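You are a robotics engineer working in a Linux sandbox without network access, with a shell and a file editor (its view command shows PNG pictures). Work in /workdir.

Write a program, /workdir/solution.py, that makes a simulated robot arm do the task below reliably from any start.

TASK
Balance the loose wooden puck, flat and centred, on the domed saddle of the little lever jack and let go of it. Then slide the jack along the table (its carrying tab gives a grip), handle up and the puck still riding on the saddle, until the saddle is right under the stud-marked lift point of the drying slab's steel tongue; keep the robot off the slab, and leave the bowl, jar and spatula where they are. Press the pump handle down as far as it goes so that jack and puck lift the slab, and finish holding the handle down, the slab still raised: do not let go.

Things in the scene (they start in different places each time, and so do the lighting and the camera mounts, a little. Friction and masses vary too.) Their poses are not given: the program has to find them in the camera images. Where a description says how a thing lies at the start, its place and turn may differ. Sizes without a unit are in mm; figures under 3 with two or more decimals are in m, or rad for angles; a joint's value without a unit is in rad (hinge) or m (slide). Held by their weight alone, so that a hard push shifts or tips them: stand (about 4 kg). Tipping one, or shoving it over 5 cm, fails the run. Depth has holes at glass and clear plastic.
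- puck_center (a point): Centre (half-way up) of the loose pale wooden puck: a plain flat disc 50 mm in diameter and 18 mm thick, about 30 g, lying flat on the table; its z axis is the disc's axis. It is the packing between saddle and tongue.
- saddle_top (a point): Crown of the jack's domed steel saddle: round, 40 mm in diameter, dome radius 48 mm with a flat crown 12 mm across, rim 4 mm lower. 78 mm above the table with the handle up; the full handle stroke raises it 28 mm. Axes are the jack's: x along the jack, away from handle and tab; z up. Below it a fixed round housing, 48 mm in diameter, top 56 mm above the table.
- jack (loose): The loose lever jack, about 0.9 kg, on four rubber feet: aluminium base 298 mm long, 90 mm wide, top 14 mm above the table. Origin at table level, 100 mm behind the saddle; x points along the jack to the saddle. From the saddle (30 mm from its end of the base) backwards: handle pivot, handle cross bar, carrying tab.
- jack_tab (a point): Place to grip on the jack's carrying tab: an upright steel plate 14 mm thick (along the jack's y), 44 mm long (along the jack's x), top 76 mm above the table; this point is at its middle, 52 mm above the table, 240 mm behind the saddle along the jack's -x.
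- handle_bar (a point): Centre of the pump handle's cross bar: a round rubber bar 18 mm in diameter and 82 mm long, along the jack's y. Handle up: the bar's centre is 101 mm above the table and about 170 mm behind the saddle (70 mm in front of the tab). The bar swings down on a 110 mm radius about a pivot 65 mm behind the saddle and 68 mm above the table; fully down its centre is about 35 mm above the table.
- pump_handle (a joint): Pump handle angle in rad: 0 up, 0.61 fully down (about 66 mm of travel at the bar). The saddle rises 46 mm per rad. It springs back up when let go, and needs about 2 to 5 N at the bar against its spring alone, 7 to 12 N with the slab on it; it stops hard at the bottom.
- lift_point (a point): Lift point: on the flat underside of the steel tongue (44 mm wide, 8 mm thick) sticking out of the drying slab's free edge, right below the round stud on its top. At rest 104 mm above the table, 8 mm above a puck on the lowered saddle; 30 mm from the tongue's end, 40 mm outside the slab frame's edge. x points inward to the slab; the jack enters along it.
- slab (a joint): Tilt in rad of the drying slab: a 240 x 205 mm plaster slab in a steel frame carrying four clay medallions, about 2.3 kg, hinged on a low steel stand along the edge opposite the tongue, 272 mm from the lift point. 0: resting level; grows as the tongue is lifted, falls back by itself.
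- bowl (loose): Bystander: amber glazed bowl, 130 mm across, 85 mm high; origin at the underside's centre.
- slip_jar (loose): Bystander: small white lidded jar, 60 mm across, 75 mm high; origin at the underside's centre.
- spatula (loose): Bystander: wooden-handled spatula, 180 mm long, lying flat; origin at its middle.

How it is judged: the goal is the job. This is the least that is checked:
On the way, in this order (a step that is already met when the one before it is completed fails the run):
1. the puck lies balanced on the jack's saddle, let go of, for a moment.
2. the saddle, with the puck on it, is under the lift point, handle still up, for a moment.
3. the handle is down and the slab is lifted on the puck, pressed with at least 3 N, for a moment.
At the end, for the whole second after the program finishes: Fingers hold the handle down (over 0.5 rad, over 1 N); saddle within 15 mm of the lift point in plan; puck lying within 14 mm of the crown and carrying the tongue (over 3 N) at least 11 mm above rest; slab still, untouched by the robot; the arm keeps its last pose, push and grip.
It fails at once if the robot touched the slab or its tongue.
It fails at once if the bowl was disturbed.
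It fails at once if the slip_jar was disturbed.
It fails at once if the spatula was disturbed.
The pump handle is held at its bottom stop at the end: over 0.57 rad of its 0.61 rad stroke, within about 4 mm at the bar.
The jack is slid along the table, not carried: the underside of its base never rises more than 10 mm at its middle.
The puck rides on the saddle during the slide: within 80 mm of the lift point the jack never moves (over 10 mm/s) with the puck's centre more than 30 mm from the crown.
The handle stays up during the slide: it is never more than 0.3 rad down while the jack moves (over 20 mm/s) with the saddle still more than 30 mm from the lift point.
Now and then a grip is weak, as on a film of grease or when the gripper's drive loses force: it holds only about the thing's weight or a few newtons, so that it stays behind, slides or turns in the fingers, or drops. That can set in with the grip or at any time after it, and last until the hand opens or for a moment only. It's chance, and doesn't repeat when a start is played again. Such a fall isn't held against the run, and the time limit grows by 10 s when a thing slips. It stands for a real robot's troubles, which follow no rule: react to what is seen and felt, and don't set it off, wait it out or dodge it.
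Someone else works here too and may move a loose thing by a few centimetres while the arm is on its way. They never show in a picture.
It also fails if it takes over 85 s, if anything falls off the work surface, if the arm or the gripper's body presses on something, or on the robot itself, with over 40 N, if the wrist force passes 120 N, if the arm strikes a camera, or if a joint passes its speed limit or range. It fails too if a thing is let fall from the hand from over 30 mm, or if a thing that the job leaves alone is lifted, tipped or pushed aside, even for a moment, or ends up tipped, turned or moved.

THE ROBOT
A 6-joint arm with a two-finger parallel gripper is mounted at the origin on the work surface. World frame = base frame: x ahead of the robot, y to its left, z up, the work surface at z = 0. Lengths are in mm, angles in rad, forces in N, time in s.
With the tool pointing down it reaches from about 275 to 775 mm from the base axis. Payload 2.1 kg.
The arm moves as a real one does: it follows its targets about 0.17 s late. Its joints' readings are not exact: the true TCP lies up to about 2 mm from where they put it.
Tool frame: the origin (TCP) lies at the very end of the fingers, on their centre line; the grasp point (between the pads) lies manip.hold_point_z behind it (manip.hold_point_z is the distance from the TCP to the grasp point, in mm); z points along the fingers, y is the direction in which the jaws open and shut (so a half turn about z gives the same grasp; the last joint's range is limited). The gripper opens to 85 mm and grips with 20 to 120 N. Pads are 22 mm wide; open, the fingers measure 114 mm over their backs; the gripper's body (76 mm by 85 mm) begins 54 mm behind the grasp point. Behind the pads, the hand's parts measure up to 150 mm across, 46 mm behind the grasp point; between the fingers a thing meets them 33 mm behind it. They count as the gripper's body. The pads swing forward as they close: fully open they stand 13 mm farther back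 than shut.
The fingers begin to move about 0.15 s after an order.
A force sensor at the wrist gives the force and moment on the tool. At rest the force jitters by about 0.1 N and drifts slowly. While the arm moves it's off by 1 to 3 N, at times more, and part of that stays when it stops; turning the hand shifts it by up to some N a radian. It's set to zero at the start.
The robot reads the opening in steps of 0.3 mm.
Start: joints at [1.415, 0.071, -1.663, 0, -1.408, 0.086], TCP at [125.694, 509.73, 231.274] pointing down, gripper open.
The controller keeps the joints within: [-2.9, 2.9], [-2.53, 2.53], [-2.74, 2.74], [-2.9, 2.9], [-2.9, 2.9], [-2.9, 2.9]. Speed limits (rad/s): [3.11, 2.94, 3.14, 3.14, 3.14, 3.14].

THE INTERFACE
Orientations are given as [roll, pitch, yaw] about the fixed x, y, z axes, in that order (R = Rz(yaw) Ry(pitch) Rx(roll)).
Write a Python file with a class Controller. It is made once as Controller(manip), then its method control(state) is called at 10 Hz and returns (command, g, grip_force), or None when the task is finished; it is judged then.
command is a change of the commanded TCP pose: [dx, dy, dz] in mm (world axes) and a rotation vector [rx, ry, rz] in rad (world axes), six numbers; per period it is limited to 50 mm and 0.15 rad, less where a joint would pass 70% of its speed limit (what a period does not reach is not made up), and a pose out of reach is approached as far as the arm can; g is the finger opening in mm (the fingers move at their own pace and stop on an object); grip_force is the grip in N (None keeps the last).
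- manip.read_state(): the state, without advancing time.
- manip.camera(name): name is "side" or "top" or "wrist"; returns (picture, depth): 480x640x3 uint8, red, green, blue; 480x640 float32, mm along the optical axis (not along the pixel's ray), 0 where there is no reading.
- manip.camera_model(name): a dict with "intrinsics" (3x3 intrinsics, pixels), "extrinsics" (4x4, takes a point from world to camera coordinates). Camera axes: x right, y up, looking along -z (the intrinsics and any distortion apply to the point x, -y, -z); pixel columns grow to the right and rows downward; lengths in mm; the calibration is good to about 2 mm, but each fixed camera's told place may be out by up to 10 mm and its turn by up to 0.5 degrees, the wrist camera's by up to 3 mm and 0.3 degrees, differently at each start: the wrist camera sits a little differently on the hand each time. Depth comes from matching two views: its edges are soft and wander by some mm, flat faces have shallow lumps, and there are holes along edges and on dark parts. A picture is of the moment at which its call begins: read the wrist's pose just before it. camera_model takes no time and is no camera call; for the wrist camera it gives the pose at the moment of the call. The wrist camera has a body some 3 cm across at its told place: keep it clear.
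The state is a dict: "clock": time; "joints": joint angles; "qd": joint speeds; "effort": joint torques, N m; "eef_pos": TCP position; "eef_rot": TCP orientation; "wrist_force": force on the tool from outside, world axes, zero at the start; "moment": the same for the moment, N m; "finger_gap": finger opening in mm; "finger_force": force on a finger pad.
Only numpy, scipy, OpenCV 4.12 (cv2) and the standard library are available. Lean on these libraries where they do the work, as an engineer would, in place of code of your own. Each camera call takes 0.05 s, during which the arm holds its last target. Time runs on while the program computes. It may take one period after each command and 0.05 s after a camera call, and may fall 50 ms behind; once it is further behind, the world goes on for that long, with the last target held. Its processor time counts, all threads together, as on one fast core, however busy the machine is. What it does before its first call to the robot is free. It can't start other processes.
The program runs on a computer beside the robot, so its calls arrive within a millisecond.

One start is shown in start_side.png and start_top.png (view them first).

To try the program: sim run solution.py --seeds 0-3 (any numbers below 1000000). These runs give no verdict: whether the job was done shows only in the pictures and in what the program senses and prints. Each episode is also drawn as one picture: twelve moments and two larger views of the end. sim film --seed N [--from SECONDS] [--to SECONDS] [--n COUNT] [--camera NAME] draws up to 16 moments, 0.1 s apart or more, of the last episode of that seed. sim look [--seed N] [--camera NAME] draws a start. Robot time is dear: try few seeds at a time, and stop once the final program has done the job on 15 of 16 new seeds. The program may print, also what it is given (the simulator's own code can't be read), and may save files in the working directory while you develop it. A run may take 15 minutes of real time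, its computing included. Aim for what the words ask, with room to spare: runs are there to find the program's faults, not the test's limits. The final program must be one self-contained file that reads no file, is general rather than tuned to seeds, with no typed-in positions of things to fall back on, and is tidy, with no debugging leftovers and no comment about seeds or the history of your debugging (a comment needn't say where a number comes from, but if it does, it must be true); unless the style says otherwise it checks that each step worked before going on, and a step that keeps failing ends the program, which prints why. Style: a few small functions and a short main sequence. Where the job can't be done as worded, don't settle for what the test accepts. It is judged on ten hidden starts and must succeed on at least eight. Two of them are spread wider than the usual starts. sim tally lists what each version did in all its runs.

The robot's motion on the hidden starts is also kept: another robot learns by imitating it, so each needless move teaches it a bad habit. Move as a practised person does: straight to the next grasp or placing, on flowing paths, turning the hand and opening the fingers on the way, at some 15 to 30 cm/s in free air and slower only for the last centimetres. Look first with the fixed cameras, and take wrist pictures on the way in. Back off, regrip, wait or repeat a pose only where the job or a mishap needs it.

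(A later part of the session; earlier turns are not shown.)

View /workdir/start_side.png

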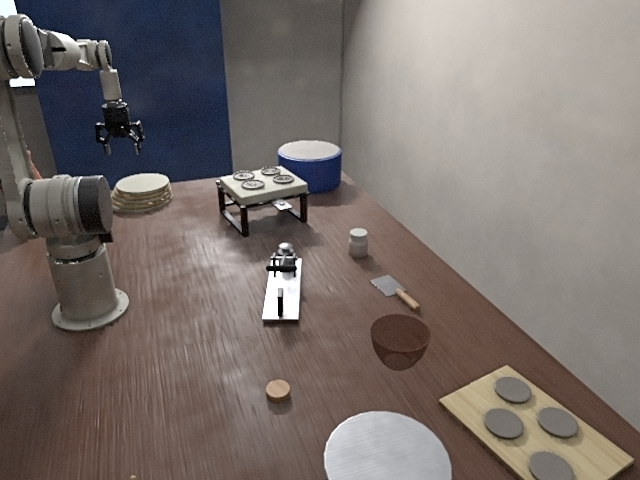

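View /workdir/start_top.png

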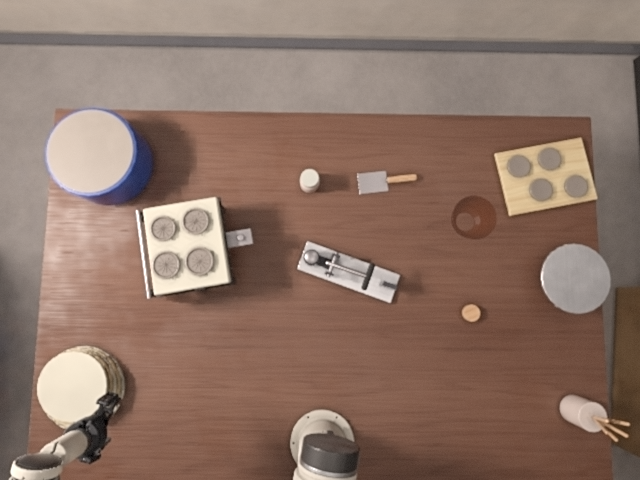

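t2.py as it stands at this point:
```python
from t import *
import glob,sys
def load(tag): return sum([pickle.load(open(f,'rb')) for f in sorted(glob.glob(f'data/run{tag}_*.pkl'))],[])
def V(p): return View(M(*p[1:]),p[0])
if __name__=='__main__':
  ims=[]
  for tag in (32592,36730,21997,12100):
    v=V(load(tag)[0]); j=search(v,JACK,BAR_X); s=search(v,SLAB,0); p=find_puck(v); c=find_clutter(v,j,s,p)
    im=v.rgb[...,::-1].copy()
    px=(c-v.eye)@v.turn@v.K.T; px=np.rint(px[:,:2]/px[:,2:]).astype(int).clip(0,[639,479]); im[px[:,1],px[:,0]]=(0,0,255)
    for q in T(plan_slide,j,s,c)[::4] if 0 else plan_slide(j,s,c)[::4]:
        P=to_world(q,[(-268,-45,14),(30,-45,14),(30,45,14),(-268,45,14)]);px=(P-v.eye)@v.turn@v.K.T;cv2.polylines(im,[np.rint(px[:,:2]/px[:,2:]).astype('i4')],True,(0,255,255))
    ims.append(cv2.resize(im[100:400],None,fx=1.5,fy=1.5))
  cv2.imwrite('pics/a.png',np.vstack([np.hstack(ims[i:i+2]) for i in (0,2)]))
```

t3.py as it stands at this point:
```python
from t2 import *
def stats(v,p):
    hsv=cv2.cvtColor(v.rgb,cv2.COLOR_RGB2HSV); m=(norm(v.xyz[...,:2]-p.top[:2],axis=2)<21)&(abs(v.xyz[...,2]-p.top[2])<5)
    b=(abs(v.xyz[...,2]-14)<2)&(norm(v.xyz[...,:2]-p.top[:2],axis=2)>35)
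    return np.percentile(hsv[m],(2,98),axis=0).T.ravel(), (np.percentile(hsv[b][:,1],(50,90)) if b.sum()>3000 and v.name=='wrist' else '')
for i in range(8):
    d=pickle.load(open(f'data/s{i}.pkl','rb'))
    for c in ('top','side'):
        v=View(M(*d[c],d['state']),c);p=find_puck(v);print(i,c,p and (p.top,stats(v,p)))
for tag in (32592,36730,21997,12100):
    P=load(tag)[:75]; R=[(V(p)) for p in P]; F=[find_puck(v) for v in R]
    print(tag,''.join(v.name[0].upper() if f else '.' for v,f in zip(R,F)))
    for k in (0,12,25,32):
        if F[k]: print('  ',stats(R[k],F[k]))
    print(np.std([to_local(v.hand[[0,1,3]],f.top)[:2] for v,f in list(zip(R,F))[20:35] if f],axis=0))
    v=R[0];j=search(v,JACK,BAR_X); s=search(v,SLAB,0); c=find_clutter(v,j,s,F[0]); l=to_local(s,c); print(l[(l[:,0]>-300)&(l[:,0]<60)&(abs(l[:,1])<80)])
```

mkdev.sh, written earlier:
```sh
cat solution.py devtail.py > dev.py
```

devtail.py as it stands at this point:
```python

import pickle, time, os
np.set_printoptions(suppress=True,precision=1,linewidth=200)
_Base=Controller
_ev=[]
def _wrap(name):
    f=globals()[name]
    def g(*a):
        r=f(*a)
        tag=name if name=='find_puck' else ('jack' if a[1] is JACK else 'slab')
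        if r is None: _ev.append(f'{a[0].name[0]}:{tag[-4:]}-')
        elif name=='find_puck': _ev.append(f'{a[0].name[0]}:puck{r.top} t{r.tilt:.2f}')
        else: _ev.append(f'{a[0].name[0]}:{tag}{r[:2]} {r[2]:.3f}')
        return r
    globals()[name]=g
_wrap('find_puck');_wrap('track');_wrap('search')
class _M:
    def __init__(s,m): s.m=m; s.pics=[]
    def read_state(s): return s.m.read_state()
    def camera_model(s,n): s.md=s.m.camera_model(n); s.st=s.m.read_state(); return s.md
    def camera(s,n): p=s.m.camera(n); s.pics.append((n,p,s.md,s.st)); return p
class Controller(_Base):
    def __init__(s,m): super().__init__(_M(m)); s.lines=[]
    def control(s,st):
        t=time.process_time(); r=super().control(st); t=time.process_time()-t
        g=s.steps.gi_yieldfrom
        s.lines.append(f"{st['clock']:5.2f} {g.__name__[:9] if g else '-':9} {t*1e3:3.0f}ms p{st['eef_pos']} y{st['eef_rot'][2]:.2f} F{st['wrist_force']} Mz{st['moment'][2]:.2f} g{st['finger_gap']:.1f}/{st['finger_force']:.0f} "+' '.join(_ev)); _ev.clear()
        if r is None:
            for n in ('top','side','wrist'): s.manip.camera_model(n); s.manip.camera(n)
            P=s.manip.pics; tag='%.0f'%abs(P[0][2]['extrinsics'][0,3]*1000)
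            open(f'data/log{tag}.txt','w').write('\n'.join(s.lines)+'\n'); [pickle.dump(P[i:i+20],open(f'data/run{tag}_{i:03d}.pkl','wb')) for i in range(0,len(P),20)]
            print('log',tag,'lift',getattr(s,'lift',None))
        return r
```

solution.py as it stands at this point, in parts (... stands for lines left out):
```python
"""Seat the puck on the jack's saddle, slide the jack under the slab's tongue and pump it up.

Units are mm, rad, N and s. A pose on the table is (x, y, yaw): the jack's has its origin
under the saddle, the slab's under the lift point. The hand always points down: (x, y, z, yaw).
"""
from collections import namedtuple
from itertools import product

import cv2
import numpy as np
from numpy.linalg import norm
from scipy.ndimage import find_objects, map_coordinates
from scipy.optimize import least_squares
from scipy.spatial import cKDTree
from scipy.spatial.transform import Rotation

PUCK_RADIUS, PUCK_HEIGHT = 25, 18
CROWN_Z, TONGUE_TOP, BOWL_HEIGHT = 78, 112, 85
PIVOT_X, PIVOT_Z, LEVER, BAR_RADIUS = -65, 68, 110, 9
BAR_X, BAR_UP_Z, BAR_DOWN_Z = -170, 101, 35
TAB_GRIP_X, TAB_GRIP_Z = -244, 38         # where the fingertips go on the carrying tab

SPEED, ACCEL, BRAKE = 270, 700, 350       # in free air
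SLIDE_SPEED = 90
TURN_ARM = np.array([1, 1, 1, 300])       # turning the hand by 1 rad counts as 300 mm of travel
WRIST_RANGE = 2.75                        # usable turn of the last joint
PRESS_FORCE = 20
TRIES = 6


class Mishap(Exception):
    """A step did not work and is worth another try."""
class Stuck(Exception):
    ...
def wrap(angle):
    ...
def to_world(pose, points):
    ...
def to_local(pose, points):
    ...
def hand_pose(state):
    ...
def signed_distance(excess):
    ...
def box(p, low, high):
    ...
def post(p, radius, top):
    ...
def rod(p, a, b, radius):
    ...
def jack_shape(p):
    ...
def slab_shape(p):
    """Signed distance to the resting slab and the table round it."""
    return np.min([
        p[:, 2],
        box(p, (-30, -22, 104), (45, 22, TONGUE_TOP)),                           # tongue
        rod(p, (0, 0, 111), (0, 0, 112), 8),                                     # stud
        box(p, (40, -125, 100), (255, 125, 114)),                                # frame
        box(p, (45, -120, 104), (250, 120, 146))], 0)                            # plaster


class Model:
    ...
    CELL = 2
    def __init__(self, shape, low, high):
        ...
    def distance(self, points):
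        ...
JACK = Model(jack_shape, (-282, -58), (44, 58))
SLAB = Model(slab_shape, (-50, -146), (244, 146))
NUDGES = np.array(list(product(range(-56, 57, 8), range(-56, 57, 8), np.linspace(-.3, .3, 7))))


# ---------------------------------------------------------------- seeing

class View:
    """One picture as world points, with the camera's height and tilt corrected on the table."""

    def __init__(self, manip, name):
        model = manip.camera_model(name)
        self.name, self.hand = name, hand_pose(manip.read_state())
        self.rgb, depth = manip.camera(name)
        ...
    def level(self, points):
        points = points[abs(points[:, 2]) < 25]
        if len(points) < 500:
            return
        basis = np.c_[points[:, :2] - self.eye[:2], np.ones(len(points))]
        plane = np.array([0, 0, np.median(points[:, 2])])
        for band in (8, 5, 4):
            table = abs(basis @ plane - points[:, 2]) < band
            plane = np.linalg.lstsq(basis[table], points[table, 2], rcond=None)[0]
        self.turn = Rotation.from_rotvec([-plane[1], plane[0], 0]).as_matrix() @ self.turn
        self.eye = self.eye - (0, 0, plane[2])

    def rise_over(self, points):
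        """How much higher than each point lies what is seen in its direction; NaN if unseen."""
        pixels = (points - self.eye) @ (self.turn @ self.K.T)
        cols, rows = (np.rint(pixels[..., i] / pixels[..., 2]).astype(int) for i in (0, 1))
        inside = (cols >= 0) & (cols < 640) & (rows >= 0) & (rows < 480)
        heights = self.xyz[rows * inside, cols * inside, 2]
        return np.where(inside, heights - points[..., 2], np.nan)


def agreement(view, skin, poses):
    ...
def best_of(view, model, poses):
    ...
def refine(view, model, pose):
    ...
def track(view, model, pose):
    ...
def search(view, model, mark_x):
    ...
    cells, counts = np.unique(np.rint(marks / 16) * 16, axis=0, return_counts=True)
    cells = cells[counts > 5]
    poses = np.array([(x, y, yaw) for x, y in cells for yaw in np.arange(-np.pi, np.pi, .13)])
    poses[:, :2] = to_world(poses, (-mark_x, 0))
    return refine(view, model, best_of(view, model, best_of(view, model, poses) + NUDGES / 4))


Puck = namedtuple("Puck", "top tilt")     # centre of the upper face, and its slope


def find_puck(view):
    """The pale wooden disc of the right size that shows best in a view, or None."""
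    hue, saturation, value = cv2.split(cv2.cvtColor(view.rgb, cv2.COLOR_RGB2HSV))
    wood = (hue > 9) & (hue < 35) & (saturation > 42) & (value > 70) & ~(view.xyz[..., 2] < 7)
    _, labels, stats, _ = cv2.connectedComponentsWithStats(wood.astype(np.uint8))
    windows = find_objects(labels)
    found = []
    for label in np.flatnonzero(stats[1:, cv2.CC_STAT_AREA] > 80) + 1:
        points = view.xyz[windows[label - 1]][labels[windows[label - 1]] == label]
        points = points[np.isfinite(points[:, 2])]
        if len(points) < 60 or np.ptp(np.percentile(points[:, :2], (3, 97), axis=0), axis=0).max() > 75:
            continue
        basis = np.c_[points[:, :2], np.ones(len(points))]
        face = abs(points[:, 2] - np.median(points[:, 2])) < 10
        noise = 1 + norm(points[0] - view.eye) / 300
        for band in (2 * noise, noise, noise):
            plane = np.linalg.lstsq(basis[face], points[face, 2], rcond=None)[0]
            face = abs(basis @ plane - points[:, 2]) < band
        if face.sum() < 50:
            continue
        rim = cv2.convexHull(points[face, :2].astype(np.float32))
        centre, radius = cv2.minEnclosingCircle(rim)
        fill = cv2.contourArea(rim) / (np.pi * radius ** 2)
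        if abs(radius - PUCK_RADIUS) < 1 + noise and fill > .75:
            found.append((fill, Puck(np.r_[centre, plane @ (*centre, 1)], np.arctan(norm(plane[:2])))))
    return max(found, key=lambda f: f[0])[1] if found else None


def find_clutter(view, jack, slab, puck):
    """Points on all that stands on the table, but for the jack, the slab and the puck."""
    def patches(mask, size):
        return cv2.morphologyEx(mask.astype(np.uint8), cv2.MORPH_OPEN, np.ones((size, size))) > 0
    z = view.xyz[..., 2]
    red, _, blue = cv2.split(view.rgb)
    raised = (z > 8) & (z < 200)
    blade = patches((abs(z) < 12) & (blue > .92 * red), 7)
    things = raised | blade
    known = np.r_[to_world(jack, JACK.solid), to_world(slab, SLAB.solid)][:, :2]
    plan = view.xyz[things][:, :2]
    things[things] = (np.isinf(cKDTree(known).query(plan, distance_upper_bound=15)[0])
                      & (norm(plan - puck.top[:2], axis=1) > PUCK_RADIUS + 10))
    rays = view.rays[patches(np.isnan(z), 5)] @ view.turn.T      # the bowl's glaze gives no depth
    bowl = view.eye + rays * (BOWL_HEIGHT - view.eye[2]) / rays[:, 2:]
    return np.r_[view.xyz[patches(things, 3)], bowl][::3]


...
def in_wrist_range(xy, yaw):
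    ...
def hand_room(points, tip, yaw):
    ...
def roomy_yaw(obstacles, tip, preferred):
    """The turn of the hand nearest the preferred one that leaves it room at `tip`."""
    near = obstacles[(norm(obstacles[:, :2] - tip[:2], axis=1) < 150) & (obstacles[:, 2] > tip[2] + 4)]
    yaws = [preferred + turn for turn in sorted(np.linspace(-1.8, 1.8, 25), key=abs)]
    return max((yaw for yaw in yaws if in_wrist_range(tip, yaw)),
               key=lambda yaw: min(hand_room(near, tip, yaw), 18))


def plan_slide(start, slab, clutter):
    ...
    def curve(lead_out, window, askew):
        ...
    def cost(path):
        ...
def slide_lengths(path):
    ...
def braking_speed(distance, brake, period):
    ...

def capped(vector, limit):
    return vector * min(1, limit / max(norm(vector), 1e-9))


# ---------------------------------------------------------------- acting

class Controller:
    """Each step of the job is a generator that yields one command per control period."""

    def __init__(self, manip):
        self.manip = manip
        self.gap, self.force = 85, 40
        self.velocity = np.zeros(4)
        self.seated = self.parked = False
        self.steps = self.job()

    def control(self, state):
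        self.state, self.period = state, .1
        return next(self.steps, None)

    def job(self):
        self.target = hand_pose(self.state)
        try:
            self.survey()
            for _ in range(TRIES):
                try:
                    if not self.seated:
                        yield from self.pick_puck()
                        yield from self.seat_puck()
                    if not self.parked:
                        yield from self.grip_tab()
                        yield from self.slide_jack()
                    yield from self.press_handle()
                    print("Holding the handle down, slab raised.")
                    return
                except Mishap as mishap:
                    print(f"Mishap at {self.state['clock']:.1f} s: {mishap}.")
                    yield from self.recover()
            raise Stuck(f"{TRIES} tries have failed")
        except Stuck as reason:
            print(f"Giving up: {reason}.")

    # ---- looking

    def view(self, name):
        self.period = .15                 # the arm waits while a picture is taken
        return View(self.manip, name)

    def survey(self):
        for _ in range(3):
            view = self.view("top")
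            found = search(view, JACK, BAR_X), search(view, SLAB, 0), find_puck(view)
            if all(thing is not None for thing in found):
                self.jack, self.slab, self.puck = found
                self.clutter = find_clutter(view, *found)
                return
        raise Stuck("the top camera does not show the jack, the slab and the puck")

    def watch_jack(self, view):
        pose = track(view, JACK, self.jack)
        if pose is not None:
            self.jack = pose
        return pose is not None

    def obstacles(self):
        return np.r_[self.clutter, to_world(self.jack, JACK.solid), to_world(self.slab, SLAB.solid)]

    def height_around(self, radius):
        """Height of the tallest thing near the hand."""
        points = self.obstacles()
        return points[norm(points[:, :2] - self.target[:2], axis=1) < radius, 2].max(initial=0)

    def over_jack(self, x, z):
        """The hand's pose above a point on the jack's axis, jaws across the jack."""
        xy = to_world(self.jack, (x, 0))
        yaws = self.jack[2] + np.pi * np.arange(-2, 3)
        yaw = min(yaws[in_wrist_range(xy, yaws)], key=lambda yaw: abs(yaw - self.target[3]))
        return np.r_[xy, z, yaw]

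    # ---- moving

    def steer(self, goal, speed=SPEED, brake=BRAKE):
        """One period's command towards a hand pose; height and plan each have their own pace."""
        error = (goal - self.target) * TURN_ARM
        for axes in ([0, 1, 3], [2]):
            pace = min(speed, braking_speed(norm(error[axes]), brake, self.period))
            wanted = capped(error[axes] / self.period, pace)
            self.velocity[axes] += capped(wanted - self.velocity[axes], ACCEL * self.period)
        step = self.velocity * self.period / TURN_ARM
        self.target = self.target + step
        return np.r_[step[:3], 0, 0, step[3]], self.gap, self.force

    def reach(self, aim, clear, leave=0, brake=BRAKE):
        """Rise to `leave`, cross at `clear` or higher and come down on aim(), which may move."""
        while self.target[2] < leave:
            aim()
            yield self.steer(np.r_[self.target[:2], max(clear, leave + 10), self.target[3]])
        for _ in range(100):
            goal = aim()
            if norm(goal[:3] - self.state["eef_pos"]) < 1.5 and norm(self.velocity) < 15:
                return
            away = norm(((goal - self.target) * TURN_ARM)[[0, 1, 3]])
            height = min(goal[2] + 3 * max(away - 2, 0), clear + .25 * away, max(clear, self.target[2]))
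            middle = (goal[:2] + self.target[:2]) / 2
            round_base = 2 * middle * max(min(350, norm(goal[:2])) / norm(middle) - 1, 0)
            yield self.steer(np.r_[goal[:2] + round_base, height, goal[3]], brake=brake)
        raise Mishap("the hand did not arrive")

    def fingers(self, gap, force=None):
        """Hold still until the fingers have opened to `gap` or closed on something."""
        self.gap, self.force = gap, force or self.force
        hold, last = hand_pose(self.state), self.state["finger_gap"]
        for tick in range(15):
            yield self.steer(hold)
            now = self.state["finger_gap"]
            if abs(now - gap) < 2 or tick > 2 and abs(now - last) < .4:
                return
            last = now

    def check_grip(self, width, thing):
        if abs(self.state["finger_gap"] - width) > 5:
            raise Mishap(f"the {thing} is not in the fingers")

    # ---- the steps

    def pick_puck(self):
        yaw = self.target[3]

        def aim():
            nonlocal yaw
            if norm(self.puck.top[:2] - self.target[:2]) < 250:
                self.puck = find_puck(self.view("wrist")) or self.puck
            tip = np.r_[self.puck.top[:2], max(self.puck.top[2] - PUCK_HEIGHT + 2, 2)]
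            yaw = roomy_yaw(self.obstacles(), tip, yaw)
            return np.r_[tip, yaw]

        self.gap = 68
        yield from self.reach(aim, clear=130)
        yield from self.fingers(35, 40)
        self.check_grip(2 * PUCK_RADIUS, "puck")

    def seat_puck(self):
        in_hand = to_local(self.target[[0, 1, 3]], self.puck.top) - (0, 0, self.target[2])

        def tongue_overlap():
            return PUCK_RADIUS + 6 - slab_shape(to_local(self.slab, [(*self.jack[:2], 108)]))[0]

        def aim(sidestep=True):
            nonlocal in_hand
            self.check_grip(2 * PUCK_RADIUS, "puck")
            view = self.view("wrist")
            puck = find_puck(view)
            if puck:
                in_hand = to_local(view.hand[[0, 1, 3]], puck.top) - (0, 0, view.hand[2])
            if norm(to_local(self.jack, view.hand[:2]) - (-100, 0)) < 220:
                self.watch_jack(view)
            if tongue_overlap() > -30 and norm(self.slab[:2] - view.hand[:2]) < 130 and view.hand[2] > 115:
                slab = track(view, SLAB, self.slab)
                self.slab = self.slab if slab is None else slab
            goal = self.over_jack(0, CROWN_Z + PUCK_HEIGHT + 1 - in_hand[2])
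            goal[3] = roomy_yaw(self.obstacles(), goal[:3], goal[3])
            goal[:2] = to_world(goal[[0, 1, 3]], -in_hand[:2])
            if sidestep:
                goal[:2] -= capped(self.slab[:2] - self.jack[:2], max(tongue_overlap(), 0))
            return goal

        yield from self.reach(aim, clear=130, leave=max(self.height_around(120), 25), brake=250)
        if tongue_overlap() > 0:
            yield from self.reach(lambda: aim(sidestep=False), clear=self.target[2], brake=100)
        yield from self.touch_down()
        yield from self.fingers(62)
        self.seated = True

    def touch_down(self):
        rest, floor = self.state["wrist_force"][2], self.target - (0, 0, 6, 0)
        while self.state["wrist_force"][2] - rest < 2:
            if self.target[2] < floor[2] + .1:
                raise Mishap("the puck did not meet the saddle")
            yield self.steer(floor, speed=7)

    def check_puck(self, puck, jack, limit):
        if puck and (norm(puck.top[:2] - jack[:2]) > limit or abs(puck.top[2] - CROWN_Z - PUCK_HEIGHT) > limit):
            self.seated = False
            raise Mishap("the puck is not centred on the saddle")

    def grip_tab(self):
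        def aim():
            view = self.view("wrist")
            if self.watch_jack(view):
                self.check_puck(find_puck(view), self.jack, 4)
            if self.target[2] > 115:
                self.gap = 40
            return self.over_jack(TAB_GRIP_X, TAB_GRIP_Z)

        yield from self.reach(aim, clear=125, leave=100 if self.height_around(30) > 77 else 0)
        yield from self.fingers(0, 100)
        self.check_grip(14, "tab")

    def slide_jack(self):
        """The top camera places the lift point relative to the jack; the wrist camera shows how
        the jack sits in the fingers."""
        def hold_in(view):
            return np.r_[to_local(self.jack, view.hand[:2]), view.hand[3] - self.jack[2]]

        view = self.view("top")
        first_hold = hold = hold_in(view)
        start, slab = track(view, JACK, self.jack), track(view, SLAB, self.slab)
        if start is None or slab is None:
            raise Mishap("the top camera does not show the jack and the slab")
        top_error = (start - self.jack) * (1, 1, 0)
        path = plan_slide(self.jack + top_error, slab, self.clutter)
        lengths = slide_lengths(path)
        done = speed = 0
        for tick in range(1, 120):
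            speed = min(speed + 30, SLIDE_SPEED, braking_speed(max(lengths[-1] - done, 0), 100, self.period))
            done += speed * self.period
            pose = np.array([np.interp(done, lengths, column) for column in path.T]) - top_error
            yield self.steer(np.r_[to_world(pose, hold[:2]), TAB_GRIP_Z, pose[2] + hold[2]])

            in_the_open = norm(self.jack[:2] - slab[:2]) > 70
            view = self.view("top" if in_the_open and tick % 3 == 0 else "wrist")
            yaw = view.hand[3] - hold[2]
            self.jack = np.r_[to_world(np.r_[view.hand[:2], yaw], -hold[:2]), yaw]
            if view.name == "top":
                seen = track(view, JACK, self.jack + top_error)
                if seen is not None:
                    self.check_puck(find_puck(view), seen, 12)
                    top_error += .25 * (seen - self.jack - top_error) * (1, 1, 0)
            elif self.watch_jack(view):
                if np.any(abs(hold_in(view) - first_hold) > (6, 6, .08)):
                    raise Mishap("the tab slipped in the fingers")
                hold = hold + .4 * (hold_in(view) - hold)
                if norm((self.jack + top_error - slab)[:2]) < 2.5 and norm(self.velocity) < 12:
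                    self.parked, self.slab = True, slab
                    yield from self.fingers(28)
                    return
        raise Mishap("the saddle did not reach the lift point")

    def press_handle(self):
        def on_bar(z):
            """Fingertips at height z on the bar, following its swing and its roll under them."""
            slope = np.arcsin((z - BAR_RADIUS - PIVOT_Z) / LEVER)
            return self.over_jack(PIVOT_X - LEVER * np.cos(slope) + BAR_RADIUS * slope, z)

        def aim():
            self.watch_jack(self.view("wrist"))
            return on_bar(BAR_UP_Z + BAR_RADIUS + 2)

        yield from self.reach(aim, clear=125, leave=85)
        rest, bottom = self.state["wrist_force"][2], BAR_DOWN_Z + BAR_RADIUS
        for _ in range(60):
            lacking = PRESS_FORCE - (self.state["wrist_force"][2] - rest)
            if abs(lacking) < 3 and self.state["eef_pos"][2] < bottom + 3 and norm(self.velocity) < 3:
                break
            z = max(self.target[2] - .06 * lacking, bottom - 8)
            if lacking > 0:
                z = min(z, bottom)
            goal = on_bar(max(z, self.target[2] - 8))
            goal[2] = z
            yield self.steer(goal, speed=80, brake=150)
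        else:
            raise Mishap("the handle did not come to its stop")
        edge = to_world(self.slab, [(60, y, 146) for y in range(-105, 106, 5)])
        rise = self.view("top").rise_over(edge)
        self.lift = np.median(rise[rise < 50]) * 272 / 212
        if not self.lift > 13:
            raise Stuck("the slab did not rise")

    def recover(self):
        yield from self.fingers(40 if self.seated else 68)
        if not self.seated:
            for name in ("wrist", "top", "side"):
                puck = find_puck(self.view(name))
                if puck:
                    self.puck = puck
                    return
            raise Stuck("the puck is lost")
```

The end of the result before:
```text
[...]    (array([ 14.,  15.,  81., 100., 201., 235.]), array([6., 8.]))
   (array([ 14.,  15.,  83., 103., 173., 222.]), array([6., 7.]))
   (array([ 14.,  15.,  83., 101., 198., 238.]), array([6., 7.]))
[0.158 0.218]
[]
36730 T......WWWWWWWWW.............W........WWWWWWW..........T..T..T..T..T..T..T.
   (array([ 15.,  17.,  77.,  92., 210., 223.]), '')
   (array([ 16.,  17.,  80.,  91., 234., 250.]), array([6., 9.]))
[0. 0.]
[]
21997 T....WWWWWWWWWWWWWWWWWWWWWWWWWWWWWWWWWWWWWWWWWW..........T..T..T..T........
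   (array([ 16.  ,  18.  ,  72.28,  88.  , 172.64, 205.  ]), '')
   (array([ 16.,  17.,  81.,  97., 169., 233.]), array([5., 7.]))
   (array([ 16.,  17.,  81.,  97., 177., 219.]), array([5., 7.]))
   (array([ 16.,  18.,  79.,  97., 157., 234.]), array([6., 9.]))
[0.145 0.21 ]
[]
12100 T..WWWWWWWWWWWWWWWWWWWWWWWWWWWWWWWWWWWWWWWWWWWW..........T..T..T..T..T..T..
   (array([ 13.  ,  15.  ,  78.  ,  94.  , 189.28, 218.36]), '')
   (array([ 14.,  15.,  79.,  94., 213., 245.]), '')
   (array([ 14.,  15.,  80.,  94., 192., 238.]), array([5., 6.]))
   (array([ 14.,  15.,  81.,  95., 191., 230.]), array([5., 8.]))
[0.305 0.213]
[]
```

```bash
cd /workdir; cat > t4.py <<'E'
from t2 import *
P=load(36730); ims=[]
for k in (14,18,24,33):
    v=V(P[k]); h,s,val=cv2.split(cv2.cvtColor(v.rgb,cv2.COLOR_RGB2HSV))
    m=(h>9)&(h<35)&(s>42)&(val>70)&~(v.xyz[...,2]<7)
    ims.append(np.vstack([v.rgb[200:460,200:520,::-1],cv2.cvtColor(m[200:460,200:520].astype('u1')*255,8),hcol(v.xyz[200:460,200:520,2]-v.hand[2],-10,30)]))
    print(h[330,330:400:10],s[330,330:400:10],val[330,330:400:10])
cv2.imwrite('pics/a.png',np.hstack(ims))
E
python3 t4.py
```

View /workdir/pics/a.png

```text
import 5.407094240188599 271 453
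[17 17 17 16 16 16 16] [82 83 81 86 86 87 90] [242 245 246 240 243 243 237]
[17 17 17 17 16 16 16] [83 85 83 86 89 88 91] [240 234 236 235 236 237 231]
[17 17 17 17 17 17 17] [84 86 83 87 88 90 92] [219 217 220 214 220 216 210]
[17 17 17 17 17 17 17] [82 86 84 86 89 88 91] [222 217 219 217 218 223 214]
```

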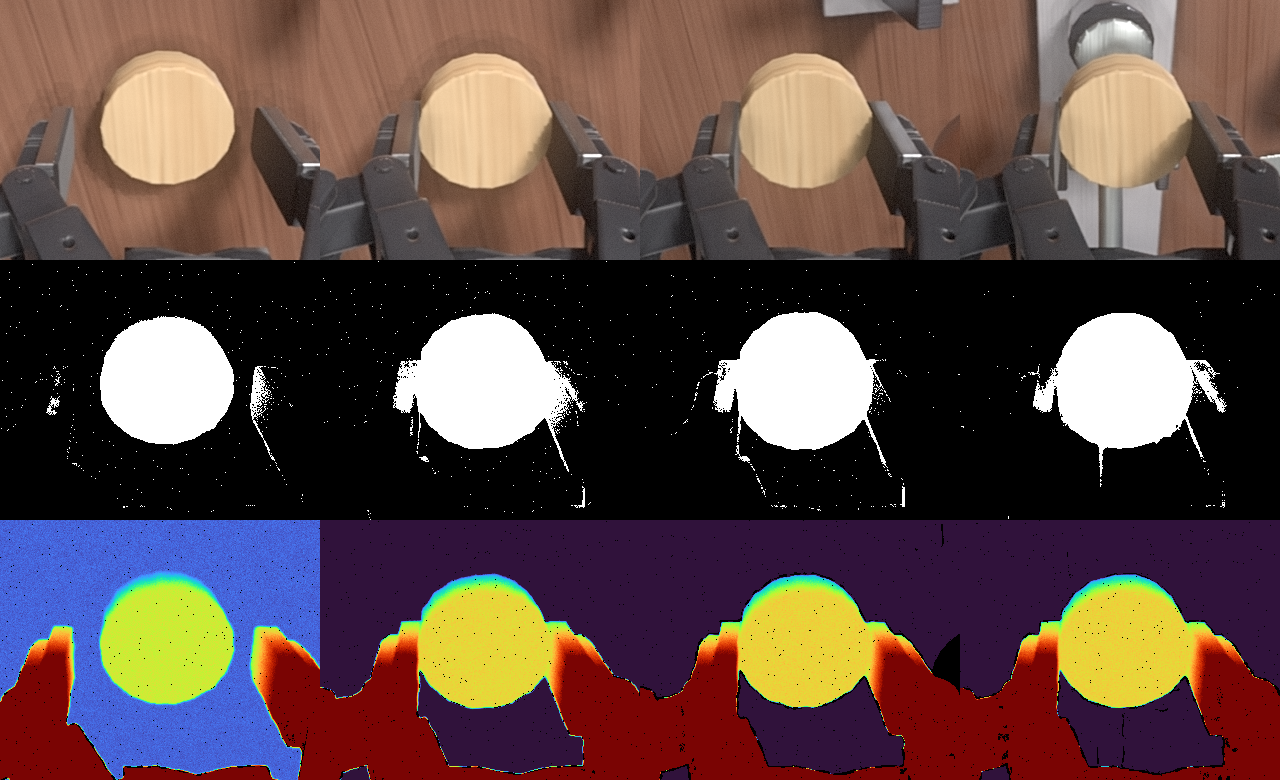

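```bash
cd /workdir; python3 - <<'E'
s=open('solution.py').read()
a=s.index('def find_puck'); b=s.index('def find_clutter')
s=s[:a]+'''def fit_puck(view, window, blob):
    """The puck whose flat face fills a blob within a window of the picture, or None."""
    xyz = view.xyz[window]
    points = xyz[blob & np.isfinite(xyz[..., 2])]
    if len(points) < 60 or norm(points[:, :2].std(0)) > 1.3 * PUCK_RADIUS:
        return None
    noise = 1 + norm(points[0] - view.eye) / 300
    plane = flat_through(points, (10, 2 * noise, noise, noise))
    face = blob & ~(abs(xyz[..., :2] @ plane[:2] + plane[2] - xyz[..., 2]) > noise)
    brush = cv2.getStructuringElement(cv2.MORPH_ELLIPSE, (int(.2 * face.sum() ** .5) * 2 + 1,) * 2)
    face = cv2.morphologyEx(cv2.medianBlur(face.astype(np.uint8), 3), cv2.MORPH_OPEN, brush,
                            borderValue=0)
    outlines = cv2.findContours(face, cv2.RETR_EXTERNAL, cv2.CHAIN_APPROX_NONE)[0]
    if not outlines:
        return None
    cols, rows = max(outlines, key=len)[:, 0].T
    rim = view.on_plane(view.rays[window][rows, cols], plane)[:, :2]
    fit = least_squares(lambda c: norm(rim - c[:2], axis=1) - c[2], (*rim.mean(0), PUCK_RADIUS),
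                        loss="cauchy", f_scale=noise / 3, max_nfev=15)
    if abs(fit.x[2] - PUCK_RADIUS) < 1 + noise and np.mean(abs(fit.fun) < .7 * noise) > .75:
        return np.r_[fit.x[:2], plane @ (*fit.x[:2], 1)]


def find_puck(view, expected=(0, 0, 0)):
    """Centre of the upper face of the pale wooden disc nearest the expected place, or None."""
    hue, saturation, value = cv2.split(cv2.cvtColor(view.rgb, cv2.COLOR_RGB2HSV))
    wood = (hue > 10) & (hue < 35) & (saturation > 35) & (value > 70) & ~(view.xyz[..., 2] < 7)
    labels = cv2.connectedComponents(patches(wood, 3).astype(np.uint8))[1]
    found = [fit_puck(view, window, labels[window] == label)
             for label, window in enumerate(find_objects(labels), 1)]
    return min((p for p in found if p is not None), key=lambda p: norm(p - expected), default=None)


'''.replace(', expected=(0, 0, 0)','').replace("the pale wooden disc nearest the expected place","the pale wooden disc").replace("min((p for p in found if p is not None), key=lambda p: norm(p - expected), default=None)","next((puck for puck in found if puck is not None), None)")+s[b:]
a=s.index('Puck = namedtuple'); b=s.index('def fit_puck')
s=s[:a]+'''def patches(mask, size):
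    """A mask without its parts narrower than `size` pixels."""
    return cv2.morphologyEx(mask.astype(np.uint8), cv2.MORPH_OPEN, np.ones((size, size))) > 0


'''+s[b:]
s=s.replace('from collections import namedtuple\n','')
s=s.replace('''    def patches(mask, size):
        return cv2.morphologyEx(mask.astype(np.uint8), cv2.MORPH_OPEN, np.ones((size, size))) > 0
''','')
s=s.replace('''    rays = view.rays[patches(np.isnan(z), 5)] @ view.turn.T      # the bowl's glaze gives no depth
    bowl = view.eye + rays * (BOWL_HEIGHT - view.eye[2]) / rays[:, 2:]
''','''    glaze = patches(np.isnan(z), 5)       # the bowl gives no depth
    bowl = view.on_plane(view.rays[glaze], (0, 0, BOWL_HEIGHT))
''')
s=s.replace('''        basis = np.c_[points[:, :2] - self.eye[:2], np.ones(len(points))]
        plane = np.array([0, 0, np.median(points[:, 2])])
        for band in (8, 5, 4):
            table = abs(basis @ plane - points[:, 2]) < band
            plane = np.linalg.lstsq(basis[table], points[table, 2], rcond=None)[0]
''','''        plane = flat_through(points - (*self.eye[:2], 0), (8, 5, 4))
''')
s=s.replace('''class View:''','''def flat_through(points, bands):
    """(a, b, c) of the plane z = ax + by + c that most points lie on, within narrowing bands."""
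    basis = np.c_[points[:, :2], np.ones(len(points))]
    plane = np.array([0, 0, np.median(points[:, 2])])
    for band in bands:
        on = abs(basis @ plane - points[:, 2]) < band
        plane = np.linalg.lstsq(basis[on], points[on, 2], rcond=None)[0]
    return plane


class View:''')
s=s.replace('''    def rise_over(''','''    def on_plane(self, rays, plane):
        """Where pixels' rays meet the plane z = ax + by + c."""
        rays, normal = rays @ self.turn.T, np.array([plane[0], plane[1], -1])
        return self.eye - rays * ((self.eye @ normal + plane[2]) / (rays @ normal))[:, None]

    def rise_over(''')
s=s.replace('puck.top','puck')
s=s.replace('''                self.puck = find_puck(self.view("wrist")) or self.puck
''','''                self.watch_puck(self.view("wrist"))
''')
s=s.replace('''            puck = find_puck(view)
            if puck:
                in_hand = to_local(view.hand[[0, 1, 3]], puck) -''','''            if self.watch_puck(view):
                in_hand = to_local(view.hand[[0, 1, 3]], self.puck) -''')
s=s.replace('''    def obstacles(self)''','''    def watch_puck(self, view):
        puck = find_puck(view)
        if puck is not None:
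            self.puck = puck
        return puck is not None

    def obstacles(self)''')
s=s.replace('''    def check_puck(self, puck, jack, limit):
        if puck and (norm(puck[:2] - jack[:2]) > limit or abs(puck[2] - CROWN_Z - PUCK_HEIGHT) > limit):''','''    def check_seat(self, view, jack, limit):
        if self.watch_puck(view) and norm(self.puck - (*jack[:2], CROWN_Z + PUCK_HEIGHT)) > limit:''')
s=s.replace('self.check_puck(find_puck(view), ','self.check_seat(view, ')
s=s.replace('''                puck = find_puck(self.view(name))
                if puck:
                    self.puck = puck
''','''                if self.watch_puck(self.view(name)):
''')
open('solution.py','w').write(s)
s=open('devtail.py').read()
s=s.replace("{r.top} t{r.tilt:.2f}","{r}")
open('devtail.py','w').write(s)
E
sed -i 's/p\.top/p/g; s/f\.top/f/g; s/p and (p,stats(v,p))/p/; s/if f else/if f is not None else/; s/if F\[k\]:.*/pass/; s/ if f\]/ if f is not None]/' t3.py; echo "
for k in (0,12,25,33): T(find_puck,R[k])" >> t3.py; OPENBLAS_NUM_THREADS=1 python3 t3.py
```

```text
import 4.042597770690918 271 453
0 top [ 453.734 -437.174   17.465]
0 side [ 447.641 -445.503   17.91 ]
1 top [ 474.721 -482.609   16.327]
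1 side [ 480.743 -495.056   18.261]
2 top [ 392.652 -274.746   16.741]
2 side [ 390.006 -274.042   15.592]
3 top [ 458.543 -491.683   16.447]
3 side [ 455.829 -485.871   17.208]
4 top [ 524.48  -263.445   14.499]
4 side [ 522.308 -273.563   15.406]
5 top [ 490.658 -468.586   17.336]
5 side [ 488.092 -473.986   17.813]
6 top [ 435.653 -408.973   15.511]
6 side [ 439.633 -403.317   15.579]
7 top [ 483.372 -436.85    15.868]
7 side [ 481.032 -435.293   17.013]
32592 T....WWWWWWWWWWWWWWWWWWWWWWWWWWWWWWWWWWWWWW..........T..T..T..T............
[33.643 19.162]
[]
36730 T.....WWWWWWWWWWWWWWWWWWWWWWWWWWWWWWWWWWWWWWW..........T..T..T..T..T..T..T.
[0.108 0.068]
[]
21997 T...WWWWWWWWWWWWWWWWWWWWWWWWWWWWWWWWWWWWWWWWWWW..........T..T..T..T........
[0.029 0.098]
[]
12100 T..WWWWWWWWWWWWWWWWWWWWWWWWWWWWWWWWWWWWWWWWWWWW..........T..T..T..T..T..T..
[0.125 0.063]
[]
find_puck 44ms [ 375.429 -426.719   15.76 ] | find_puck 19ms [ 361.753 -434.236   17.842] | find_puck 20ms [ 459.049 -259.616  145.774] | find_puck 28ms [595.809  -8.828 144.776] |
```

```bash
cd /workdir; rm data/run3673* data/run2* data/run1*; python3 - <<'E'
s=open('solution.py').read()
s=s.replace('(saturation > 35)','(saturation > 45)')
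a=s.index('class Controller')
s=s[:a]+'''class Controller:
    """Each step of the job is a generator that yields one command per control period."""

    def __init__(self, manip):
        self.manip = manip
        self.gap, self.force = 85, 40
        self.velocity = np.zeros(4)
        self.in_hand = None               # the puck's top in the hand's frame, while carried
        self.top_error = None             # how far off the top camera shows things
        self.seated = self.parked = False
        self.steps = self.job()

    def control(self, state):
        self.state, self.period = state, .1
        return next(self.steps, None)

    def job(self):
        self.target = hand_pose(self.state)
        try:
            self.survey()
            for _ in range(TRIES):
                try:
                    if not self.seated:
                        yield from self.pick_puck()
                        yield from self.seat_puck()
                    if not self.parked:
                        yield from self.grip_tab()
                        yield from self.slide_jack()
                    yield from self.press_handle()
                    self.check_lift()
                    return
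                except Mishap as mishap:
                    print(f"Mishap at {self.state['clock']:.1f} s: {mishap}.")
                    yield from self.recover()
            raise Stuck(f"{TRIES} tries have failed")
        except Stuck as reason:
            print(f"Giving up: {reason}.")

    # ---- looking and checking

    def view(self, name):
        self.period = .15                 # the arm waits while a picture is taken
        return View(self.manip, name)

    def survey(self):
        for _ in range(3):
            view = self.view("top")
            found = search(view, JACK, BAR_X), search(view, SLAB, 0), find_puck(view)
            if all(thing is not None for thing in found):
                self.jack, self.slab, self.puck = found
                self.clutter = find_clutter(view, *found)
                return
        raise Stuck("the top camera does not show the jack, the slab and the puck")

    def watch(self, thing, sighting):
        """Keep a sighting of "jack", "slab" or "puck", if there is one."""
        if sighting is not None:
            setattr(self, thing, sighting)
        return sighting is not None

    def watch_jack(self, view):
        return self.watch("jack", track(view, JACK, self.jack))

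    def obstacles(self):
        return np.r_[self.clutter, to_world(self.jack, JACK.solid), to_world(self.slab, SLAB.solid)]

    def height_around(self, radius):
        """Height of the tallest thing near the hand, and at least a puck's with some to spare."""
        points = self.obstacles()
        near = norm(points[:, :2] - self.target[:2], axis=1) < radius
        return points[near, 2].max(initial=PUCK_HEIGHT + 7)

    def tongue_overlap(self):
        """How far a puck lowered straight onto the saddle would come too near the tongue."""
        return PUCK_RADIUS + 5 - slab_shape(to_local(self.slab, [(*self.jack[:2], 108)]))[0]

    def miss(self):
        """From the lift point to the saddle."""
        return (self.jack + self.top_error - self.slab)[:2]

    def gripping(self):
        return self.state["finger_gap"] > self.gap + 3

    def check_seat(self, view, jack, limit):
        seat = (*jack[:2], CROWN_Z + PUCK_HEIGHT)
        if self.watch("puck", find_puck(view)) and norm(self.puck - seat) > limit:
            self.seated = False
            raise Mishap("the puck is not centred on the saddle")

    def check_lift(self):
        edge = to_world(self.slab, [(60, y, SLAB_TOP) for y in range(-105, 106, 5)])
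        rise = self.view("top").rise_over(edge)
        lift = np.median(rise[rise < 50]) * HINGE_X / (HINGE_X - 60)
        if not lift > 13:
            raise Stuck("the handle is down but the slab did not rise")
        print(f"Holding the handle down: tongue up {lift:.0f} mm, "
              f"saddle {norm(self.miss()):.0f} mm from the lift point.")

    # ---- moving

    def over_jack(self, x, z):
        """The hand's pose above a point on the jack's axis, jaws across the jack."""
        xy = to_world(self.jack, (x, 0))
        yaws = self.jack[2] + np.pi * np.arange(-2, 3)
        yaw = min(yaws[in_wrist_range(xy, yaws)], key=lambda yaw: abs(yaw - self.target[3]))
        return np.r_[xy, z, yaw]

    def steer(self, goal, speed=SPEED, brake=BRAKE):
        """One period's command towards a hand pose; height and plan each have their own pace."""
        error = (goal - self.target) * TURN_ARM
        for axes in (PLAN, [2]):
            pace = min(speed, braking_speed(norm(error[axes]), brake, self.period))
            wanted = capped(error[axes] / self.period, pace)
            self.velocity[axes] += capped(wanted - self.velocity[axes], ACCEL * self.period)
        step = self.velocity * self.period / TURN_ARM
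        self.target = self.target + step
        return np.r_[step[:3], 0, 0, step[3]], self.gap, self.force

    def reach(self, aim, clear, leave=0, brake=BRAKE):
        """Rise to `leave`, cross at `clear` or higher and come down on aim(), which may move."""
        while self.target[2] < leave:
            aim()
            yield self.steer(np.r_[self.target[:2], max(clear, leave + 10), self.target[3]])
        for _ in range(80):
            goal = aim()
            if norm(goal[:3] - self.state["eef_pos"]) < 1.5 and norm(self.velocity) < 15:
                return
            away = norm(((goal - self.target) * TURN_ARM)[PLAN])
            height = min(goal[2] + 3 * max(away - 2, 0), clear + away / 4, max(clear, self.target[2]))
            middle = (goal[:2] + self.target[:2]) / 2
            round_base = 2 * middle * max(min(BASE_BERTH, norm(goal[:2])) / norm(middle) - 1, 0)
            yield self.steer(np.r_[goal[:2] + round_base, height, goal[3]], brake=brake)
        raise Mishap("the hand did not arrive")

    def fingers(self, gap, force=None):
        """Hold still until the fingers have opened to `gap` or closed on something."""
        self.gap, self.force = gap, force or self.force
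        hold, last = hand_pose(self.state), self.state["finger_gap"]
        for tick in range(15):
            yield self.steer(hold)
            now = self.state["finger_gap"]
            if abs(now - gap) < 2 or tick > 2 and abs(now - last) < .4:
                return
            last = now

    # ---- the puck

    def pick_puck(self):
        if self.in_hand is not None:
            return
        yaw = self.target[3]

        def aim():
            nonlocal yaw
            if norm(self.puck[:2] - self.target[:2]) < 250:
                self.watch("puck", find_puck(self.view("wrist")))
            tip = np.r_[self.puck[:2], max(self.puck[2] - PUCK_HEIGHT, 0) + 2]
            yaw, room = roomy_yaw(self.obstacles(), tip, yaw)
            if room < 0 and norm(tip[:2] - self.target[:2]) < 40:
                raise Stuck("there is no room for the hand round the puck")
            return np.r_[tip, yaw]

        self.gap = 68
        beside = norm(self.puck[:2] - self.target[:2]) > 12
        yield from self.reach(aim, clear=130, leave=self.height_around(120) if beside else 0)
        yield from self.fingers(35, 40)
        if not self.gripping():
            raise Mishap("the fingers missed the puck")
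        self.in_hand = to_local(self.target[PLAN], self.puck) - (0, 0, self.target[2])

    def aim_at_saddle(self, sidestep):
        """Look, and give the hand's pose that has the carried puck just above the crown."""
        if not self.gripping():
            raise Mishap("the puck slipped from the fingers")
        view = self.view("wrist")
        puck = find_puck(view)
        if puck is not None and norm(puck - view.hand[:3]) < 35:
            self.in_hand = to_local(view.hand[PLAN], puck) - (0, 0, view.hand[2])
        if norm(to_local(self.jack, view.hand[:2]) - (-100, 0)) < 220:
            self.watch_jack(view)
        if norm(self.slab[:2] - view.hand[:2]) < 130 and view.hand[2] > 115:
            self.watch("slab", track(view, SLAB, self.slab))
        goal = self.over_jack(0, CROWN_Z + PUCK_HEIGHT + .5 - self.in_hand[2])
        goal[3], room = roomy_yaw(self.obstacles(), goal[:3], goal[3])
        if room < 0 and norm(goal[:2] - view.hand[:2]) < 20:
            raise Stuck("there is no room for the hand over the saddle")
        goal[:2] = to_world(goal[PLAN], -self.in_hand[:2])
        if sidestep:
            goal[:2] -= capped(self.slab[:2] - self.jack[:2], max(self.tongue_overlap(), 0))
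        return goal

    def seat_puck(self):
        """Where the tongue is in the way the puck comes down beside it and slips in underneath."""
        yield from self.reach(lambda: self.aim_at_saddle(sidestep=True), clear=130,
                              leave=self.height_around(120), brake=250)
        if self.tongue_overlap() > 0:
            yield from self.reach(lambda: self.aim_at_saddle(sidestep=False),
                                  clear=self.target[2], brake=100)
        rest, floor = self.state["wrist_force"][2], self.target - (0, 0, 5, 0)
        while self.state["wrist_force"][2] - rest < 2 and self.state["wrist_force"][2] < 6:
            if self.target[2] < floor[2] + .1:
                raise Mishap("the puck did not meet the saddle")
            yield self.steer(floor, speed=6)
        yield from self.fingers(62)
        self.seated, self.in_hand, self.puck = True, None, None

    # ---- the jack

    def grip_tab(self):
        def aim():
            view = self.view("wrist")
            if self.watch_jack(view):
                self.check_seat(view, self.jack, 4)
            if self.target[2] > 115:
                self.gap = 40
            return self.over_jack(TAB_GRIP_X, TAB_GRIP_Z)

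        astride = norm((self.over_jack(TAB_GRIP_X, TAB_GRIP_Z) - self.target)[:3]) < 35
        if astride:
            yield from self.reach(aim, clear=TAB_GRIP_Z)
        else:
            yield from self.reach(aim, clear=125, leave=100)
        yield from self.fingers(0, 100)
        if not self.gripping():
            raise Mishap("the fingers missed the tab")

    def look_from_top(self):
        """Check that the puck rides on the saddle, and compare the top camera with the hand."""
        view = self.view("top")
        seen = track(view, JACK, self.jack + (0 if self.top_error is None else self.top_error))
        if seen is not None:
            self.check_seat(view, seen, 12)
            error = (seen - self.jack) * (1, 1, 0)
            if self.top_error is None:
                self.top_error = error
            elif norm(self.miss()) > 70:  # nearer, the tongue hides the saddle
                self.top_error += (error - self.top_error) / 4
        return view

    def prepare_slide(self):
        view = self.look_from_top()
        if self.top_error is None or not self.watch("slab", track(view, SLAB, self.slab)):
            raise Mishap("the top camera does not show the jack and the slab")
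        if self.puck is None:
            self.seated = False
            raise Mishap("the puck was not seen on the saddle")
        return plan_slide(self.jack + self.top_error, self.slab, self.clutter)

    def slide_jack(self):
        """Follow the path, watching the lift point from the top and the grip from the wrist."""
        def grip():
            hand = hand_pose(self.state)
            return np.r_[to_local(self.jack, hand[:2]), hand[3] - self.jack[2]]

        first_hold = hold = grip()
        path = self.prepare_slide()
        lengths = slide_lengths(path)
        left, speed = lengths[-1], 0
        for tick in range(1, 80):
            speed = min(speed + 30, SLIDE_SPEED, braking_speed(max(left, 0), 100, self.period))
            left -= speed * self.period
            pose = interp1d(lengths, path, axis=0)(lengths[-1] - max(left, 0)) - self.top_error
            yield self.steer(np.r_[to_world(pose, hold[:2]), TAB_GRIP_Z, pose[2] + hold[2]])

            pose = hand_pose(self.state)[PLAN] - (0, 0, hold[2])
            self.jack = np.r_[to_world(pose, -hold[:2]), pose[2]]
            if tick % 3 == 0 and norm(self.miss()) > 70:
                self.look_from_top()
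            elif self.watch_jack(self.view("wrist")):
                if np.any(abs(grip() - first_hold) > (6, 6, .08)):
                    raise Mishap("the tab slipped in the fingers")
                hold = hold + .4 * (grip() - hold)
                if left < .1 and norm(self.velocity) < 12:
                    if norm(self.miss()) < 2.5:
                        self.parked = True
                        return (yield from self.fingers(28))
                    path[-1, :2] -= .3 * self.miss()
        raise Mishap("the saddle did not reach the lift point")

    def on_bar(self, z):
        """Fingertips at height z on the cross bar, following its swing and its roll under them."""
        slope = np.arcsin((z - BAR_RADIUS - PIVOT_Z) / LEVER)
        return self.over_jack(PIVOT_X - LEVER * np.cos(slope) + BAR_RADIUS * slope, z)

    def press_handle(self):
        """Push the bar down with a finger on each side of the lever; find the stop by feel."""
        def aim():
            if self.watch_jack(self.view("wrist")) and norm(self.miss()) > 7:
                self.parked = False
                raise Mishap("the jack has left the lift point")
            return self.on_bar(BAR_UP_Z + BAR_RADIUS + 2)

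        yield from self.reach(aim, clear=125, leave=85)
        rest, bottom = self.state["wrist_force"][2], BAR_DOWN_Z + BAR_RADIUS
        for _ in range(60):
            lacking = PRESS_FORCE - (self.state["wrist_force"][2] - rest)
            if abs(lacking) < 3 and self.state["eef_pos"][2] < bottom + 3 and norm(self.velocity) < 3:
                return
            z = max(self.target[2] - .06 * lacking, bottom - 8)
            z = min(z, bottom) if lacking > 0 else z
            x, y, _, yaw = self.on_bar(max(z, self.target[2] - 8))
            yield self.steer(np.r_[x, y, z, yaw], speed=80, brake=150)
        raise Mishap("the handle did not come to its stop")

    # ---- after a mishap

    def recover(self):
        """Stop, and get ready to take the job up again at the step that failed."""
        if self.in_hand is not None and self.gripping():
            lookout = self.over_jack(-90, 130)
            yield from self.reach(lambda: lookout, clear=130, leave=110)
            if self.gripping():
                return
        self.in_hand = None
        yield from self.fingers(40 if self.seated else 68)
        if not self.seated:
            yield from self.seek_puck()

    def seek_puck(self):
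        """Try the cameras in turn; if none shows the puck, lift the hand out of their way."""
        here, above = self.target, np.r_[self.target[:2], 260, self.target[3]]
        for tick, name in enumerate(("wrist", "top", "side") * 8):
            if self.watch("puck", find_puck(self.view(name))):
                return
            yield self.steer(here if tick < 3 else above)
        raise Stuck("the puck is nowhere to be seen lying flat")
'''
s=s.replace('''    """The turn of the hand nearest the preferred one that leaves it room at `tip`."""''','''    """The turn of the hand nearest the preferred one that leaves it room at `tip`, and the room."""''')
s=s.replace('''    return max((yaw for yaw in yaws if in_wrist_range(tip, yaw)),
               key=lambda yaw: min(hand_room(near, tip, yaw), 18))''','''    options = [(yaw, hand_room(near, tip, yaw)) for yaw in yaws if in_wrist_range(tip, yaw)]
    return max(options, key=lambda option: min(option[1], 18))''')
s=s.replace('from scipy.ndimage','from scipy.interpolate import interp1d\nfrom scipy.ndimage')
s=s.replace('CROWN_Z, TONGUE_TOP, BOWL_HEIGHT = 78, 112, 85','CROWN_Z, BOWL_HEIGHT = 78, 85\nTONGUE_TOP, SLAB_TOP, HINGE_X = 112, 146, 272')
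s=s.replace('(250, 120, 146))], 0)                            #','(250, 120, SLAB_TOP))], 0)                       #')
s=s.replace('WRIST_RANGE =','''PLAN = [0, 1, 3]                          # x, y and yaw of the hand's pose
BASE_BERTH = 350                          # paths bend outwards to about this far from the base
WRIST_RANGE =''')
open('solution.py','w').write(s)
s=open('devtail.py').read()
s=s.replace(",'lift',getattr(s,'lift',None)","").replace("[pickle.dump(P[i:i+20]","KEEP and [pickle.dump(P[i:i+20]").replace("_ev=[]","_ev=[]; KEEP=any(1 for _ in [0])")
open('devtail.py','w').write(s)
E
sh mkdev.sh; sim run dev.py --seeds 21-28
```

```text
seed 21: ran (5.84 s, 0.14 s of it while the program computed)
  peaks (forces smoothed over 0.04 s; joint_speed as a share of its limit): {'wrist_N': 1.08, 'joint_speed': 0.23}
  printed:
    Giving up: there is no room for the hand round the puck.
    log 20796
seed 22: ran (26.7 s, 0.15 s of it while the program computed)
  peaks (forces smoothed over 0.04 s; joint_speed as a share of its limit): {'wrist_N': 21.62, 'joint_speed': 0.31}
  printed:
    Mishap at 11.1 s: the puck is not centred on the saddle.
    Holding the handle down: tongue up 21 mm, saddle 2 mm from the lift point.
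    log 35675
seed 23: ran (16.59 s, 0.19 s of it while the program computed)
  peaks (forces smoothed over 0.04 s; joint_speed as a share of its limit): {'wrist_N': 8.13, 'joint_speed': 0.24}; upsets: ['puck was moved 27 mm at 3.1 s']
  printed:
    Mishap at 9.1 s: the puck did not meet the saddle.
    Mishap at 12.8 s: the puck did not meet the saddle.
    Giving up: there is no room for the hand over the saddle.
    log 2605
seed 24: ran (21.17 s, 0.22 s of it while the program computed)
  peaks (forces smoothed over 0.04 s; joint_speed as a share of its limit): {'wrist_N': 22.01, 'joint_speed': 0.27}; upsets: ['puck was moved 35 mm at 3.4 s']
  printed:
    Holding the handle down: tongue up 20 mm, saddle 2 mm from the lift point.
    log 32272
seed 25: ran (20.31 s, 0.16 s of it while the program computed)
  peaks (forces smoothed over 0.04 s; joint_speed as a share of its limit): {'wrist_N': 20.79, 'joint_speed': 0.33}
  printed:
    Holding the handle down: tongue up 21 mm, saddle 2 mm from the lift point.
    log 26758
seed 26: ran (23.54 s, 0.19 s of it while the program computed)
  peaks (forces smoothed over 0.04 s; joint_speed as a share of its limit): {'wrist_N': 20.67, 'joint_speed': 0.26}
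  printed:
    Holding the handle down: tongue up 20 mm, saddle 1 mm from the lift point.
    log 18981
seed 27: ran (18.87 s, 0.12 s of it while the program computed)
  peaks (forces smoothed over 0.04 s; joint_speed as a share of its limit): {'wrist_N': 18.92, 'joint_speed': 0.27}; upsets: ['puck was moved 32 mm at 2.7 s']
  printed:
    Holding the handle down: tongue up 19 mm, saddle 1 mm from the lift point.
    log 11086
seed 28: ran (20.09 s, 0.09 s of it while the program computed)
  peaks (forces smoothed over 0.04 s; joint_speed as a share of its limit): {'wrist_N': 21.77, 'joint_speed': 0.24}
  printed:
    Holding the handle down: tongue up 21 mm, saddle 2 mm from the lift point.
    log 31541
seed 21 drawn, picture: /workdir/pics/film_26_21.png
seed 22 drawn, picture: /workdir/pics/film_26_22.png
seed 23 drawn, picture: /workdir/pics/film_26_23.png
seed 24 drawn, picture: /workdir/pics/film_26_24.png
seed 25 drawn, picture: /workdir/pics/film_26_25.png
seed 26 drawn, picture: /workdir/pics/film_26_26.png
seed 27 drawn, picture: /workdir/pics/film_26_27.png
seed 28 drawn, picture: /workdir/pics/film_26_28.png
8 run
```

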